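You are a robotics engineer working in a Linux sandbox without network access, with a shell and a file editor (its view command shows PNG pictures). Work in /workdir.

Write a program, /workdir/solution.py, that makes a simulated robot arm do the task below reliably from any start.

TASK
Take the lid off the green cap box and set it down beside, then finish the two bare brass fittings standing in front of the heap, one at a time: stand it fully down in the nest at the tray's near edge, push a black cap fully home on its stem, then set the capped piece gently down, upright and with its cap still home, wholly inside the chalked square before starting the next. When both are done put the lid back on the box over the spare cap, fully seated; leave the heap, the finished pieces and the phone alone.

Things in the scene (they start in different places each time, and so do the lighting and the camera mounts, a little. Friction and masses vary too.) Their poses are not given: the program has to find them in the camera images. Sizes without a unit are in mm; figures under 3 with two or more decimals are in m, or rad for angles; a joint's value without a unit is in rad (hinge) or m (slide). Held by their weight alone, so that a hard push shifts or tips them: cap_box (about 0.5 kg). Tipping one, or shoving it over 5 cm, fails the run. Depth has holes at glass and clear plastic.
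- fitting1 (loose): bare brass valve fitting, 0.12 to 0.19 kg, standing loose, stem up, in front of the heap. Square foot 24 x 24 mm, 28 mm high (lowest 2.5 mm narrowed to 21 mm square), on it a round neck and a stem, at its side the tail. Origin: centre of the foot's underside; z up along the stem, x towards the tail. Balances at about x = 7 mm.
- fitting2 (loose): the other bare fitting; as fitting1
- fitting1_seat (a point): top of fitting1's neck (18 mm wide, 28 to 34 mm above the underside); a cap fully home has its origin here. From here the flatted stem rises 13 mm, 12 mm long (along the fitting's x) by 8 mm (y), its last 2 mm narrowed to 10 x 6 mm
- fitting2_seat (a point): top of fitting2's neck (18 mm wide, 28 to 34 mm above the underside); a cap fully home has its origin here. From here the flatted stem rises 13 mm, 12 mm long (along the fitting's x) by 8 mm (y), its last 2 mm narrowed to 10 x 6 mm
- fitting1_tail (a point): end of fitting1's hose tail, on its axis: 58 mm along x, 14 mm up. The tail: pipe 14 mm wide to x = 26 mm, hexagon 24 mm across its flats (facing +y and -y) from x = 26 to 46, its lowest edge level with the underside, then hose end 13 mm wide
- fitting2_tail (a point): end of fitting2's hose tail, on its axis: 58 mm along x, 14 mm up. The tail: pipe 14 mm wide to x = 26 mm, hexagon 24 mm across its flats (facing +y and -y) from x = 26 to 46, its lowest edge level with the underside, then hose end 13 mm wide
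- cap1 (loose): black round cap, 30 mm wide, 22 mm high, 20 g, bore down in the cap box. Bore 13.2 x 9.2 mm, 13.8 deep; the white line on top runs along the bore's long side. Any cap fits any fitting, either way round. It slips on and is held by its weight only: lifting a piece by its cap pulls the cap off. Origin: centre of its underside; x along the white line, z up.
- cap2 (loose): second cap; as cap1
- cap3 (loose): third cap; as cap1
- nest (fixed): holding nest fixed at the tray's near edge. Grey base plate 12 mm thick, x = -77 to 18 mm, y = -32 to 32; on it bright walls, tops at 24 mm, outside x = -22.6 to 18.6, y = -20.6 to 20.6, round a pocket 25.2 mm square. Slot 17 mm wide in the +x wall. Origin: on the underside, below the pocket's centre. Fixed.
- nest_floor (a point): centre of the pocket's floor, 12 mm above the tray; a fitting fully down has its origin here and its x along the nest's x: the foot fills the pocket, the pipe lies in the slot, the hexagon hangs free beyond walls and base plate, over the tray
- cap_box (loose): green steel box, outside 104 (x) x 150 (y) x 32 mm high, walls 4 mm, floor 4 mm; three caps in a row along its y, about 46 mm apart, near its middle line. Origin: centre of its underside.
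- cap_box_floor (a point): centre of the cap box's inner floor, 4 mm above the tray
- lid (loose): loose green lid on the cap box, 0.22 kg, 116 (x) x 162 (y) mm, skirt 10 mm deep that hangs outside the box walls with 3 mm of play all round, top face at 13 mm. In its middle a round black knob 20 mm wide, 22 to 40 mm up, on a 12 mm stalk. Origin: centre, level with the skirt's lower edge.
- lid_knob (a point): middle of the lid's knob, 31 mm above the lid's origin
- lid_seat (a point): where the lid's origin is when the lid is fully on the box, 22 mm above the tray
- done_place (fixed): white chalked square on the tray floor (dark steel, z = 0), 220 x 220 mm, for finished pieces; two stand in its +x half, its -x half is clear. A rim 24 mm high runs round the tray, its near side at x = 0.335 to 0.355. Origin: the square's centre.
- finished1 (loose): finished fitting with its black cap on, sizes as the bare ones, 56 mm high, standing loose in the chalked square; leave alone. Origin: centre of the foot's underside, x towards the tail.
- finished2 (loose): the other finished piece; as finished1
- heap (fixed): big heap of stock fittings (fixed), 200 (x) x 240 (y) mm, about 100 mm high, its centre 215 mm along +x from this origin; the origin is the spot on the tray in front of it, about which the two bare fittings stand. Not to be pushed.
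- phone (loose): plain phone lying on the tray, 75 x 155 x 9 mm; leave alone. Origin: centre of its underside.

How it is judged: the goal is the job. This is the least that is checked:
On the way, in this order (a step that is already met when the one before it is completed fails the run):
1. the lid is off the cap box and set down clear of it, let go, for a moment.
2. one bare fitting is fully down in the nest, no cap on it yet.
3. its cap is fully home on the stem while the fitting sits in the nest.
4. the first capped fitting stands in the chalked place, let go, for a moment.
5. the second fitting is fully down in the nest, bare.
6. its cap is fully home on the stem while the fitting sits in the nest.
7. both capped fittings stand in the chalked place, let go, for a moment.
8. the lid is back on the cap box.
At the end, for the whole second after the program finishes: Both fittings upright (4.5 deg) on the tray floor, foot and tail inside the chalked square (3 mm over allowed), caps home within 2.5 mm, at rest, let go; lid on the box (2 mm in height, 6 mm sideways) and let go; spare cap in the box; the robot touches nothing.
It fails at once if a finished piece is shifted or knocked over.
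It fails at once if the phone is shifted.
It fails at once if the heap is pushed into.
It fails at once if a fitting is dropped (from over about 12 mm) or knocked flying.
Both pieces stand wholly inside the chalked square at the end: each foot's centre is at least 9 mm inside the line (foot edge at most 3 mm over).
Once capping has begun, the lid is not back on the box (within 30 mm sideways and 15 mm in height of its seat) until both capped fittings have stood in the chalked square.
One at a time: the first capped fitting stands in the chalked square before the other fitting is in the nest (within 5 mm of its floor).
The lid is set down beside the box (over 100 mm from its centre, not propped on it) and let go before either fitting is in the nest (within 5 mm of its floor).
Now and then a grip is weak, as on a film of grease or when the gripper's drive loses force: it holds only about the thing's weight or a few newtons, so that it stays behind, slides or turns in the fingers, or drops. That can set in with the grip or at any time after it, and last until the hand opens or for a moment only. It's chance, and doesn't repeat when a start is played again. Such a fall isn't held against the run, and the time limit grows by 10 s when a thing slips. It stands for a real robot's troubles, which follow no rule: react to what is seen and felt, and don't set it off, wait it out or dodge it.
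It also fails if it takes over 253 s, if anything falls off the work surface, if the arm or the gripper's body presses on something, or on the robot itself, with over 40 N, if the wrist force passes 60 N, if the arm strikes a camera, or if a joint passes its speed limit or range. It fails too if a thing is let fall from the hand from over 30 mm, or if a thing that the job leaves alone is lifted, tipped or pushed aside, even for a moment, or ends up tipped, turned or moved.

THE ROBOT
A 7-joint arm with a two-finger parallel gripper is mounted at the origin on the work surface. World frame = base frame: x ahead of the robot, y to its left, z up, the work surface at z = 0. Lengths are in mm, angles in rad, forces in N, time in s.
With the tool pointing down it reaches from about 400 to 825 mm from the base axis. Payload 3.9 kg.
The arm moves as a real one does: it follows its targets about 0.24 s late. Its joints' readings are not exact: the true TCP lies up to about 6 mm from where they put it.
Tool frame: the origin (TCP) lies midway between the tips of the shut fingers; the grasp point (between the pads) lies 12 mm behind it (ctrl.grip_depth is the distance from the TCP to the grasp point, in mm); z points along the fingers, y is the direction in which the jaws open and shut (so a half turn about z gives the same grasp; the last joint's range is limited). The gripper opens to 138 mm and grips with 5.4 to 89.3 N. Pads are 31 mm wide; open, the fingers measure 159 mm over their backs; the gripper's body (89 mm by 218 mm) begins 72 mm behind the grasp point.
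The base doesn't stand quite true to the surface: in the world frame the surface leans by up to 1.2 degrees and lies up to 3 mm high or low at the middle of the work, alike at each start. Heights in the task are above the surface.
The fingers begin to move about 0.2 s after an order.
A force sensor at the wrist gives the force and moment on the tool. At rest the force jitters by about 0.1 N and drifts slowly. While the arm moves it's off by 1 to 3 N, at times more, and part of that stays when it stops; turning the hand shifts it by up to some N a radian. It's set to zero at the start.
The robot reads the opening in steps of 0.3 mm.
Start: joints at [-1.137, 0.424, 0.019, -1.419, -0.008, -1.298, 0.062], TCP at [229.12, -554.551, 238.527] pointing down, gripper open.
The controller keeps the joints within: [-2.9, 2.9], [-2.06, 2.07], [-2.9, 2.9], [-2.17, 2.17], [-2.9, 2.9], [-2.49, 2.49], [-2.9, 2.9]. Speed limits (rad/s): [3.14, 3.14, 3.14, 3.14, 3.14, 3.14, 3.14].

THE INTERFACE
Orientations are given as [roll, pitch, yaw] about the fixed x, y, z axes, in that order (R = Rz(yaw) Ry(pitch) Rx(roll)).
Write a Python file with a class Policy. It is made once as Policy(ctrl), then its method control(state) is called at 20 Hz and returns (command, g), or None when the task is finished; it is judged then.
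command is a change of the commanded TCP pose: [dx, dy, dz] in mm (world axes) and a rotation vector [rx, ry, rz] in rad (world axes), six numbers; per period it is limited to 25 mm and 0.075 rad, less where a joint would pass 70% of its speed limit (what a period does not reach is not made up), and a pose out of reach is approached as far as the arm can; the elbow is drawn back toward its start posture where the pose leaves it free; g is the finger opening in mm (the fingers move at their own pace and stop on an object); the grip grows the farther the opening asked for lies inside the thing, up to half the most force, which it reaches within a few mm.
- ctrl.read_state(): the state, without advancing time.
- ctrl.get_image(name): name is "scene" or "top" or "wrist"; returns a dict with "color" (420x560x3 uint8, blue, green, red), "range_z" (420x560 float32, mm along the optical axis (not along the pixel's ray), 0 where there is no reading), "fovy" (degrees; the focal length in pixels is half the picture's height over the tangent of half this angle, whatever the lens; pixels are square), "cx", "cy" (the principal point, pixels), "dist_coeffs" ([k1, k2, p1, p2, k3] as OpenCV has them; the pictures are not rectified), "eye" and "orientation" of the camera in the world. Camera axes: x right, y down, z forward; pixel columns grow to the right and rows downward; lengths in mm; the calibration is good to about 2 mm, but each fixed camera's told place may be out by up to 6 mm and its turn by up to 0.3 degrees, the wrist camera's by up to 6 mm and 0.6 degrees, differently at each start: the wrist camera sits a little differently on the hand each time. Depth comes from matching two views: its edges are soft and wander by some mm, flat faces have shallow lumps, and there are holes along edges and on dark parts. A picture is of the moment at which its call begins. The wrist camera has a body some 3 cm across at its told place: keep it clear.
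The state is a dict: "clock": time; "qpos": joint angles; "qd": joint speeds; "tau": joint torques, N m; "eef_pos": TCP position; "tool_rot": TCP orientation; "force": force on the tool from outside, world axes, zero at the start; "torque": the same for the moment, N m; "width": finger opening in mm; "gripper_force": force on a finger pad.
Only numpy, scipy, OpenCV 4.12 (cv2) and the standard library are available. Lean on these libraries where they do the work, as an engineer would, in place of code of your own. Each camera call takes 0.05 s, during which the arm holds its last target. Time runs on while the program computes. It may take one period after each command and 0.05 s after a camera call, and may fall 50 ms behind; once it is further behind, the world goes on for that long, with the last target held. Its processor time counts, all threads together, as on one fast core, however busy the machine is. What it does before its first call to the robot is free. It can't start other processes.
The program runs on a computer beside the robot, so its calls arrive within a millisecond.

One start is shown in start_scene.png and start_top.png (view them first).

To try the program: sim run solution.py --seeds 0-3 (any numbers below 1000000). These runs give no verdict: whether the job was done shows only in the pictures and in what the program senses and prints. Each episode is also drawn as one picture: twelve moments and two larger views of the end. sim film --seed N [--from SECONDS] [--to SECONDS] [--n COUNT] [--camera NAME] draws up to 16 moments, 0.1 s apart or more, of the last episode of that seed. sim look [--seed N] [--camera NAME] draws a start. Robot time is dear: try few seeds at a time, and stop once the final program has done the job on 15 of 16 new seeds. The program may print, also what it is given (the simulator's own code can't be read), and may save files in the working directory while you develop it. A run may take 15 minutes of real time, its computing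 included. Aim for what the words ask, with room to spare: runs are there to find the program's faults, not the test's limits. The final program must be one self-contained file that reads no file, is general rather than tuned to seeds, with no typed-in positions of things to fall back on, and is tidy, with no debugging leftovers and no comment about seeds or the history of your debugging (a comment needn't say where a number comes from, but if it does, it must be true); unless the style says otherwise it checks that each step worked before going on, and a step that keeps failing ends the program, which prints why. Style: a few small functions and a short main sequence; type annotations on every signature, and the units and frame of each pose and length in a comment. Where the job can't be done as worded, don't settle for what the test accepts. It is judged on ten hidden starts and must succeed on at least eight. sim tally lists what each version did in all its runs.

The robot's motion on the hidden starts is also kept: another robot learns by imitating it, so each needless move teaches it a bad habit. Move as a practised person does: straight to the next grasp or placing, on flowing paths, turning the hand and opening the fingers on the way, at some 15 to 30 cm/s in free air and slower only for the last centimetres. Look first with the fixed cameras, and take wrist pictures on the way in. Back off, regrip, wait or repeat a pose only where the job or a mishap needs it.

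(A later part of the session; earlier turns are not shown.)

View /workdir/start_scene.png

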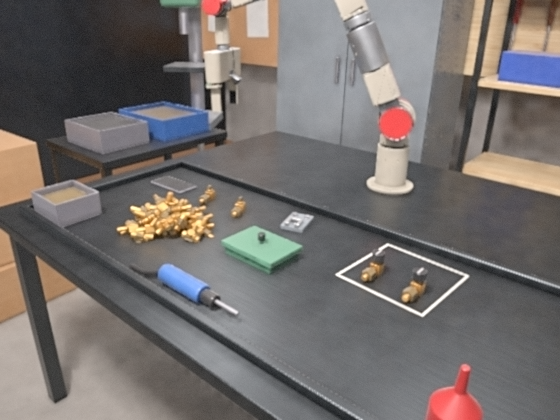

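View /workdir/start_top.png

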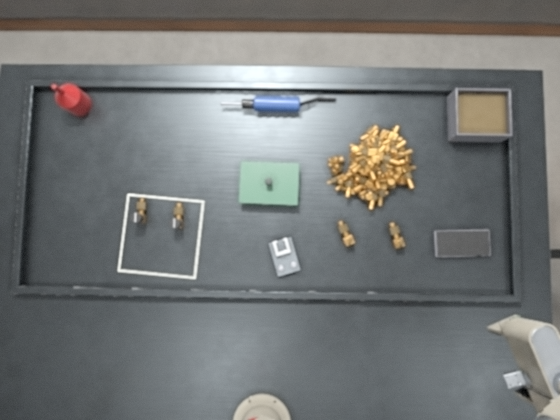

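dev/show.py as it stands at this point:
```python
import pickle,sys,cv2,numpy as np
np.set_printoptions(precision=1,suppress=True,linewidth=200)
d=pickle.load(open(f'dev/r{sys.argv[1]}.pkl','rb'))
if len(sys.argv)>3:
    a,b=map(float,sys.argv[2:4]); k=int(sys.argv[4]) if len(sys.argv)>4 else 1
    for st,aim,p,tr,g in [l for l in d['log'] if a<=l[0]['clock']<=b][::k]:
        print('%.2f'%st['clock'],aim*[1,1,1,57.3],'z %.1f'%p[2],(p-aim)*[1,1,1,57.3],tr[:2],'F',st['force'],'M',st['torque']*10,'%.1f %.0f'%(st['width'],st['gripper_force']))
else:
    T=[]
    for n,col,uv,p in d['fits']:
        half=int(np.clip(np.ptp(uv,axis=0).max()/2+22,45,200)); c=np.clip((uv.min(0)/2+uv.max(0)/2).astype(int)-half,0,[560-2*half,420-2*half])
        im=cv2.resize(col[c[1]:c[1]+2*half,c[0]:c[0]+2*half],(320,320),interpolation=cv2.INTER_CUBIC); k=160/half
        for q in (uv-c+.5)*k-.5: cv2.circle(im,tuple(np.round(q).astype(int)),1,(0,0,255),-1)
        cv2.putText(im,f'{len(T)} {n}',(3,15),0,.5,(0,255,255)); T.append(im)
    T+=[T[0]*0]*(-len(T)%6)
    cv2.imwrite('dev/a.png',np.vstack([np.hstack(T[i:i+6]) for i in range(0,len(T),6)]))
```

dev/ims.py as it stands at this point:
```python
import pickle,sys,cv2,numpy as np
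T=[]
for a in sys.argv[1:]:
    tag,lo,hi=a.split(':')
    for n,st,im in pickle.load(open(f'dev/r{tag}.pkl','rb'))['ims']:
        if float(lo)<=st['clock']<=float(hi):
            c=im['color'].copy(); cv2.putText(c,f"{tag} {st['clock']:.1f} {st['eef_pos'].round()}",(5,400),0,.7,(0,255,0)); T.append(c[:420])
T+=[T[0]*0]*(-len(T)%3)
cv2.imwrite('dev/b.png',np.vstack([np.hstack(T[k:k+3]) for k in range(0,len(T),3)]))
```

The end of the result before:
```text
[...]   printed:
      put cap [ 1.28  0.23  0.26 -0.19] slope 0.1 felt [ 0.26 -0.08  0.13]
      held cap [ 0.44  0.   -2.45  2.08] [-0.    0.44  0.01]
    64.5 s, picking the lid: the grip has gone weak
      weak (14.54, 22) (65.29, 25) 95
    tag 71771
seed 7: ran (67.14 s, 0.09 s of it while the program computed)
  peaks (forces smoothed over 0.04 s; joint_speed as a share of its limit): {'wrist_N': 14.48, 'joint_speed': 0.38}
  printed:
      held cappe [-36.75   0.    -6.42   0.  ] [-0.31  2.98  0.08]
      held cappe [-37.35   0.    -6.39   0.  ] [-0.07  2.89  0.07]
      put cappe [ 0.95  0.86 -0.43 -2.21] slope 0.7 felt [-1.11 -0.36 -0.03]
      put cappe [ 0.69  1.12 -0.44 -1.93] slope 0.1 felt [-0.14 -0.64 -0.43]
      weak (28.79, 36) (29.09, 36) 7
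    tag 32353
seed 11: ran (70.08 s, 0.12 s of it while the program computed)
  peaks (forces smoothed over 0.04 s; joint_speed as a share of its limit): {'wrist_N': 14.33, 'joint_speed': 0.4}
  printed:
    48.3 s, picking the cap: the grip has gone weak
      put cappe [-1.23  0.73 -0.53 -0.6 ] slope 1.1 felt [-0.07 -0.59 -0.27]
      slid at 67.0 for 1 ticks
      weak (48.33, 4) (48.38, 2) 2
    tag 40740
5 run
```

```bash
cd /workdir; cat > dev/f1.py <<'E'

_put = put; _k = [0]
def put(arm, thing, target, depth, force):
    if depth:
        a = [0.8, 2.4, 3.9, 5.5, 1.0][_k[0] % 5] + arm.tray[1][2]; _k[0] += 1; r = 4.5 if thing.model is LID else 1.6
        target = target + [r * np.cos(a), r * np.sin(a), 0, 0]; print('off', thing.model.name, round(a % 6.28, 1))
    yield from _put(arm, thing, target, depth, force)
E
cat > dev/f2.py <<'E'

_pick = pick; _F = dict(todo=None, until=0, done=set())
def pick(arm, thing, *a):
    yield from _pick(arm, thing, *a)
    if thing.model.name not in _F['done']: _F['done'].add(thing.model.name); _F['todo'] = (arm.pose.copy(), thing)
def FAULT(s, st, r):
    a = s.p.arm; far = 40 + (abs(s.c.ims[0][2]['eye'][0]) * 1000 % 70)
    if _F['todo'] and distance(a.pose, _F['todo'][0]) > far - 35:
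        print('DROP', _F['todo'][1].model.name, '%.1f' % st['clock'], far.round()); _F.update(todo=None, until=st['clock'] + .12, w=st['width'] + 2)
    return (r[0], _F['w']) if st['clock'] < _F['until'] else r
E
cat solution.py dev/wrap.py dev/f1.py > dev/t1.py; cat solution.py dev/wrap.py dev/f2.py > dev/t2.py; sim run dev/t1.py --seeds 12-13 | grep -v drawn; sim run dev/t2.py --seeds 14-16
```

```text
seed 12: ran (76.94 s, 0.34 s of it while the program computed)
  peaks (forces smoothed over 0.04 s; joint_speed as a share of its limit): {'wrist_N': 24.98, 'joint_speed': 0.23}
  printed:
    off fitting 6.2
      slid at 18.2 for 101 ticks
      blocked 23.2 8.37042057722796
    23.2 s, trying to nest the fitting: it does not go in
    31.1 s, picking the fitting: the grip has gone weak
    off fitting 1.5
      slid at 36.4 for 101 ticks
      blocked 41.4 8.837036434243608
    41.4 s, trying to nest the fitting: it does not go in
    off fitting 3.0
      slid at 53.3 for 101 ticks
      blocked 58.3 8.45520928178906
    58.3 s, trying to nest the fitting: it does not go in
    off fitting 4.6
      slid at 70.5 for 101 ticks
      blocked 75.5 8.74121651004251
    75.5 s, trying to nest the fitting: it does not go in
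    Giving up: could not nest the fitting in 4 tries.
      weak (31.19, 9) (31.89, 9) 15
    tag 52506
seed 13: ran (94.54 s, 0.19 s of it while the program computed)
  peaks (forces smoothed over 0.04 s; joint_speed as a share of its limit): {'wrist_N': 24.33, 'joint_speed': 0.39}
  printed:
    off fitting 5.4
      slid at 18.8 for 101 ticks
      blocked 23.8 8.463917950061287
    23.8 s, trying to nest the fitting: it does not go in
    31.9 s, picking the fitting: the grip has gone weak
    off fitting 0.7
      slid at 37.2 for 45 ticks
    44.2 s, picking the cap: the grip has gone weak
    off cap 2.2
      put cappe [ 0.39  2.19 -0.27 -1.69] slope 1.1 felt [0.32 0.83 0.12]
    off fitting 3.8
      slid at 66.3 for 37 ticks
    off cap 5.6
      slid at 76.0 for 17 ticks
      put cap [ 0.94 -0.98  0.19 -0.2 ] slope 0.1 felt [ 0.87 -1.06  0.14]
    off lid 5.4
      put lid [ 2.87 -3.36  0.32 -0.1 ] slope 0.2 felt [ 3.04 -3.2   0.14]
      weak (31.99, 7) (44.64, 2) 23
    tag 68891
2 run
seed 14: ran (14.16 s, 0.31 s of it while the program computed)
  peaks (forces smoothed over 0.04 s; joint_speed as a share of its limit): {'wrist_N': 39.29, 'joint_speed': 0.19}
  printed:
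    DROP lid 6.3 69.0
    6.7 s, trying to take the lid off: the lid is not where it should be
    9.1 s, trying to take the lid off: the hand has run into something
    10.2 s, trying to take the lid off: the lid is not where it should be
    12.8 s, trying to take the lid off: the hand has run into something
    Giving up: could not take the lid off in 4 tries.
      weak (9.07, 16) (12.81, 15) 31
    tag 65109
seed 15: ran (45.13 s, 0.38 s of it while the program computed)
  peaks (forces smoothed over 0.04 s; joint_speed as a share of its limit): {'wrist_N': 7.73, 'joint_speed': 0.2}
  printed:
    DROP lid 6.9 100.0
      held lid [ -3.84   0.   -20.28  -0.01] [-7.39  2.06 -0.01]
    7.2 s, trying to take the lid off: it slides or turns in the fingers
    18.2 s, picking the fitting: the grip is wrong: 17 mm, 8 N
    19.8 s, picking the fitting: the grip is wrong: 17 mm, 8 N
    21.4 s, picking the fitting: the grip is wrong: 17 mm, 8 N
    21.9 s, trying to nest the fitting: it cannot be held
    25.4 s, picking the fitting: the grip is wrong: 17 mm, 7 N
    27.0 s, picking the fitting: the grip is wrong: 17 mm, 8 N
    28.6 s, picking the fitting: the grip is wrong: 17 mm, 8 N
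    29.2 s, trying to nest the fitting: it cannot be held
    32.7 s, picking the fitting: the grip is wrong: 17 mm, 7 N
    34.3 s, picking the fitting: the grip is wrong: 17 mm, 8 N
    35.9 s, picking the fitting: the grip is wrong: 17 mm, 8 N
    36.5 s, trying to nest the fitting: it cannot be held
    40.0 s, picking the fitting: the grip is wrong: 17 mm, 7 N
    41.6 s, picking the fitting: the grip is wrong: 17 mm, 8 N
    43.2 s, picking the fitting: the grip is wrong: 17 mm, 8 N
    43.7 s, trying to nest the fitting: it cannot be held
    Giving up: could not nest the fitting in 4 tries.
      weak (17.62, 3) (43.58, 8) 234
    tag 41270
seed 16: ran (17.05 s, 0.3 s of it while the program computed)
  peaks (forces smoothed over 0.04 s; joint_speed as a share of its limit): {'wrist_N': 45.82, 'joint_speed': 0.22}
  printed:
    DROP lid 6.2 54.0
    6.6 s, trying to take the lid off: it slips out of the fingers
    9.1 s, trying to take the lid off: the hand has run into something
    12.4 s, trying to take the lid off: the hand has run into something
    15.7 s, trying to take the lid off: the hand has run into something
    Giving up: could not take the lid off in 4 tries.
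      weak (9.05, 20) (15.7, 15) 64
    tag 43393
seed 14 drawn, picture: /workdir/pics/film_62_14.png
seed 15 drawn, picture: /workdir/pics/film_62_15.png
seed 16 drawn, picture: /workdir/pics/film_62_16.png
3 run
```

```bash
cd /workdir; python3 dev/show.py 52506 17.9 23 3; python3 dev/show.py 65109 6.2 9.3 3;  python3 dev/ims.py 65109:6.5:10 43393:6.5:8.5 41270:7:19
```

View /workdir/dev/b.png

```text
17.93 [460.1  43.1  35.7 -14.7] z 39.0 [ 0.5 -0.2  3.3 -0. ] [0. 0.] F [-0.7 -0.1 -2.1] M [ 0.5 -0.   0.2] 23.7 45
18.07 [460.1  43.1  33.9 -14.7] z 37.4 [ 0.4 -0.   3.5 -0. ] [0. 0.] F [-1.1  0.5 -2.4] M [1.  1.1 0.2] 23.7 45
18.23 [459.8  43.3  35.1 -14.7] z 36.1 [ 0.6 -0.4  1.  -0. ] [0. 0.] F [-2.2  0.4  5.7] M [0.7 3.1 0.2] 23.7 45
18.38 [459.3  43.7  34.9 -14.7] z 35.9 [ 1.1 -0.8  1.  -0. ] [0. 0.] F [-2.9  0.5  9.2] M [0.8 4.5 0.1] 23.7 45
18.52 [458.8  44.1  34.9 -14.7] z 35.9 [ 1.6 -1.2  1.  -0. ] [0. 0.] F [-2.7  0.6 10.8] M [1.  3.8 0.2] 23.7 45
18.68 [458.2  44.3  34.8 -14.7] z 35.8 [ 2.1 -1.3  1.  -0. ] [0. 0.] F [-2.2 -0.8 12.7] M [-1.7  2.5  0. ] 23.7 45
18.82 [457.8  44.7  34.7 -14.7] z 35.7 [ 2.5 -1.7  1.   0. ] [0. 0.] F [-1.8 -0.5 15. ] M [-2.   1.7 -0. ] 23.7 45
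18.98 [457.3  45.   34.6 -14.7] z 35.6 [ 2.9 -2.   1.   0.1] [0. 0.] F [-1.4 -0.3 17. ] M [-1.4  1.  -0.1] 23.7 45
19.12 [457.1  45.3  34.5 -14.7] z 35.5 [ 3.1 -2.2  1.   0. ] [0. 0.] F [-1.3 -1.2 19. ] M [-3.5 -0.1 -0.1] 23.7 45
19.27 [457.1  45.6  34.4 -14.7] z 35.4 [ 3.  -2.5  1.  -0.1] [0. 0.] F [-1.  -1.  19.9] M [-3.1 -1.  -0. ] 23.7 45
19.43 [457.1  46.   34.4 -14.7] z 35.4 [ 3.  -2.9  1.  -0.1] [0. 0.] F [-0.5 -0.9 19.7] M [-3.2 -1.4 -0.1] 23.7 45
19.57 [457.1  46.1  34.4 -14.7] z 35.4 [ 3.  -3.   1.  -0.2] [0. 0.] F [-0.8 -1.1 18.9] M [-3.5 -1.5  0. ] 23.7 45
19.73 [457.1  46.1  34.4 -14.7] z 35.4 [ 3.  -3.   1.  -0.2] [0. 0.] F [-0.6 -1.1 18.3] M [-3.6 -1.4 -0. ] 23.7 45
19.88 [457.1  46.1  34.4 -14.7] z 35.4 [ 3.  -3.   1.  -0.2] [0. 0.] F [-0.6 -1.1 18. ] M [-3.7 -1.5 -0. ] 23.7 45
20.02 [457.1  46.1  34.4 -14.7] z 35.4 [ 3.  -3.   1.  -0.2] [0. 0.] F [-0.6 -1.  18. ] M [-3.7 -1.5 -0. ] 23.7 45
20.18 [457.1  46.1  34.4 -14.7] z 35.4 [ 3.  -3.   1.  -0.2] [0. 0.] F [-0.6 -1.1 17.9] M [-3.8 -1.3  0. ] 23.7 45
20.32 [457.1  46.1  34.4 -14.7] z 35.4 [ 3.  -3.   1.  -0.2] [0. 0.] F [-0.6 -1.  17.9] M [-3.7 -1.4  0.1] 23.7 45
20.48 [457.1  46.1  34.4 -14.7] z 35.4 [ 3.  -3.   1.  -0.2] [0. 0.] F [-0.5 -1.  17.9] M [-3.7 -1.5  0.1] 23.7 45
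20.62 [457.1  46.1  34.4 -14.7] z 35.4 [ 3.  -3.   1.  -0.2] [0. 0.] F [-0.6 -1.2 17.8] M [-3.7 -1.4 -0. ] 23.7 45
20.77 [457.1  46.1  34.4 -14.7] z 35.4 [ 3.  -3.   1.  -0.2] [0. 0.] F [-0.7 -0.5 17.7] M [-2.5 -1.2  0.1] 23.7 45
20.93 [457.1  46.1  34.4 -14.7] z 35.4 [ 3.  -3.   1.  -0.2] [0. 0.] F [-0.6 -0.5 17.4] M [-2.5 -1.2  0.1] 23.7 45
21.07 [457.1  46.1  34.4 -14.7] z 35.4 [ 3.  -3.   1.  -0.2] [0. 0.] F [-0.6 -0.6 17.5] M [-2.6 -1.2 -0. ] 23.7 45
21.23 [457.1  46.1  34.4 -14.7] z 35.4 [ 3.  -3.   1.  -0.2] [0. 0.] F [-0.6 -0.6 17.3] M [-2.5 -1.2  0.1] 23.7 45
21.38 [457.1  46.1  34.4 -14.7] z 35.4 [ 3.  -3.   1.  -0.2] [0. 0.] F [-0.7 -0.6 17.3] M [-2.5 -1.2  0. ] 23.7 45
21.52 [457.1  46.1  34.4 -14.7] z 35.4 [ 3.  -3.   1.  -0.2] [0. 0.] F [-0.6 -0.7 17.3] M [-2.5 -1.2  0.1] 23.7 45
21.68 [457.1  46.1  34.4 -14.7] z 35.4 [ 3.  -3.   1.  -0.3] [0. 0.] F [-0.6 -0.6 17.3] M [-2.5 -1.2  0.1] 23.7 45
21.82 [457.1  46.1  34.4 -14.7] z 35.4 [ 3.  -3.   1.  -0.3] [0. 0.] F [-0.5 -0.7 17.3] M [-2.5 -1.3  0.1] 23.7 45
21.98 [457.1  46.1  34.4 -14.7] z 35.4 [ 3.  -3.   1.  -0.3] [0. 0.] F [-0.6 -0.6 17.3] M [-2.6 -1.2  0.1] 23.7 45
22.12 [457.1  46.1  34.4 -14.7] z 35.4 [ 3.  -3.   1.  -0.3] [0. 0.] F [-0.6 -0.5 17.1] M [-2.5 -1.2  0.1] 23.7 45
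22.27 [457.1  46.1  34.4 -14.7] z 35.4 [ 3.  -3.   1.  -0.3] [0. 0.] F [-0.6 -0.6 17.1] M [-2.6 -1.2  0. ] 23.7 45
22.43 [457.1  46.1  34.4 -14.7] z 35.4 [ 3.  -3.   1.  -0.3] [0. 0.] F [-0.5 -0.5 17.1] M [-2.6 -1.3  0.1] 23.7 45
22.57 [457.1  46.1  34.5 -14.7] z 35.5 [ 3.  -3.   1.  -0.3] [0. 0.] F [-0.6 -0.7 16.9] M [-2.6 -1.2  0.2] 23.7 45
22.73 [457.1  46.1  34.5 -14.7] z 35.5 [ 3.  -3.   1.  -0.3] [0. 0.] F [-0.6 -0.7 16.9] M [-2.6 -1.2  0.1] 23.7 45
22.88 [457.1  46.1  34.4 -14.7] z 35.4 [ 3.  -3.   1.  -0.3] [0. 0.] F [-0.6 -0.6 17. ] M [-2.6 -1.2  0.2] 23.7 45
6.23 [670.  -83.   64.5   4.1] z 73.4 [-12.1  74.1   8.9   1.3] [0. 0.] F [ 0.6  3.3 -2.7] M [3.8 0.9 0.1] 19.1 45
6.38 [ 677.9 -122.4   61.9    3.8] z 72.1 [-11.4  71.6  10.2   0.6] [0. 0.] F [ 0.2  0.6 -3.7] M [ 0.5  0.3 -0. ] 19.1 45
6.53 [ 685.  -157.5   59.6    3.6] z 69.6 [-11.7  62.5  10.    0.1] [0. 0.] F [ 1.4  0.  -2.9] M [-1.   0.3  0. ] 19.1 45
6.68 [ 687.8 -171.2   67.9    3.5] z 67.9 [-7.  38.8  0.  -0.1] [0. 0.] F [ 0.7 -0.1 -0.4] M [-0.7  0.1  0.1] 21.2 0
6.88 [ 687.8 -171.2   66.2    3.5] z 64.6 [-2.6  5.  -1.6 -0.3] [0. 0.] F [-0.5 -1.3 -2.5] M [-0.6  0.4 -0.1] 13.3 0
7.03 [ 687.8 -171.2   66.2    3.5] z 66.5 [ 0.1  1.9  0.3 -0.1] [0. 0.] F [ 0.3  1.  -1.3] M [ 1.2 -0.2 -0. ] 18.9 0
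7.18 [ 687.8 -171.2   67.1    3.5] z 66.3 [ 0.6  2.1 -0.8  0.1] [0. 0.] F [ 0.3 -0.2 -1. ] M [ 0.5 -0.1  0.2] 40.5 0
7.33 [ 687.8 -171.2   76.5    3.5] z 66.4 [ -0.1  -0.  -10.1  -0. ] [0. 0.] F [ 0.1  0.  -0.9] M [ 0.4  0.  -0. ] 41.8 0
7.48 [ 687.8 -171.2   94.2    3.5] z 68.0 [ -0.8  -0.3 -26.2  -0. ] [0. 0.] F [-0.   0.1 -0.8] M [ 0.3 -0.1 -0.1] 42.1 0
7.63 [ 686.7 -170.5  108.     3.5] z 75.1 [ -1.1  -0.3 -32.9  -0. ] [0. 0.] F [-0.9  1.3 -2.1] M [ 0.5  0.3 -0. ] 42.1 0
7.78 [ 669.5 -158.5  121.8    3.5] z 93.4 [ 18.  -12.7 -28.4  -0. ] [0. 0.] F [ 0.4 -0.3 -0.1] M [ 0.1 -0.6  0.1] 42.1 0
7.93 [ 664.5 -155.   125.     3.5] z 112.1 [ 20.3 -12.6 -12.9   0. ] [0. 0.] F [ 3.2 -0.3 -0.5] M [-0.7 -2.2 -0. ] 58.9 0
8.08 [ 664.7 -155.3  124.5    3.3] z 124.9 [1.7 1.3 0.4 0.5] [0. 0.] F [-1.3  1.1  0.5] M [0.9 1.2 0. ] 98.2 0
8.42 [ 669.2 -148.1  108.3    2.1] z 124.8 [-4.7 -7.  16.5  1.4] [0. 0.] F [-0.4 -0.1 -0.5] M [0.6 0.1 0. ] 109.9 0
8.57 [ 677.3 -127.6   74.3    2.7] z 123.8 [-11.  -29.5  49.5  -0.2] [0. 0.] F [-0.6 -0.8  0.3] M [-0.3  1.  -0.1] 93.1 0
8.72 [ 679.7 -121.6   52.7    2.9] z 102.2 [ -6.8 -21.2  49.5  -0.5] [0. 0.] F [ 0.9 -1.3 -0.6] M [-0.5  0.4 -0. ] 53.8 0
8.87 [ 679.7 -121.6   38.1    2.9] z 74.0 [-1.1 -1.7 35.9  0.1] [0. 0.] F [ 0.3  0.5 -1.4] M [ 1.3 -0.1 -0. ] 42.6 0
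9.02 [ 679.7 -121.6   29.1    2.9] z 55.8 [ 1.3  5.7 26.7 -0. ] [0. 0.] F [-5.4  5.1 21.9] M [ 2.6  9.8 -0.4] 42.1 10
9.17 [ 679.7 -121.6   57.1    2.9] z 53.6 [ 7.5 -3.2 -3.6 -0.1] [0. 0.] F [-4.3  3.8 38.8] M [-3.1 10.3 -1.2] 42.1 19
```

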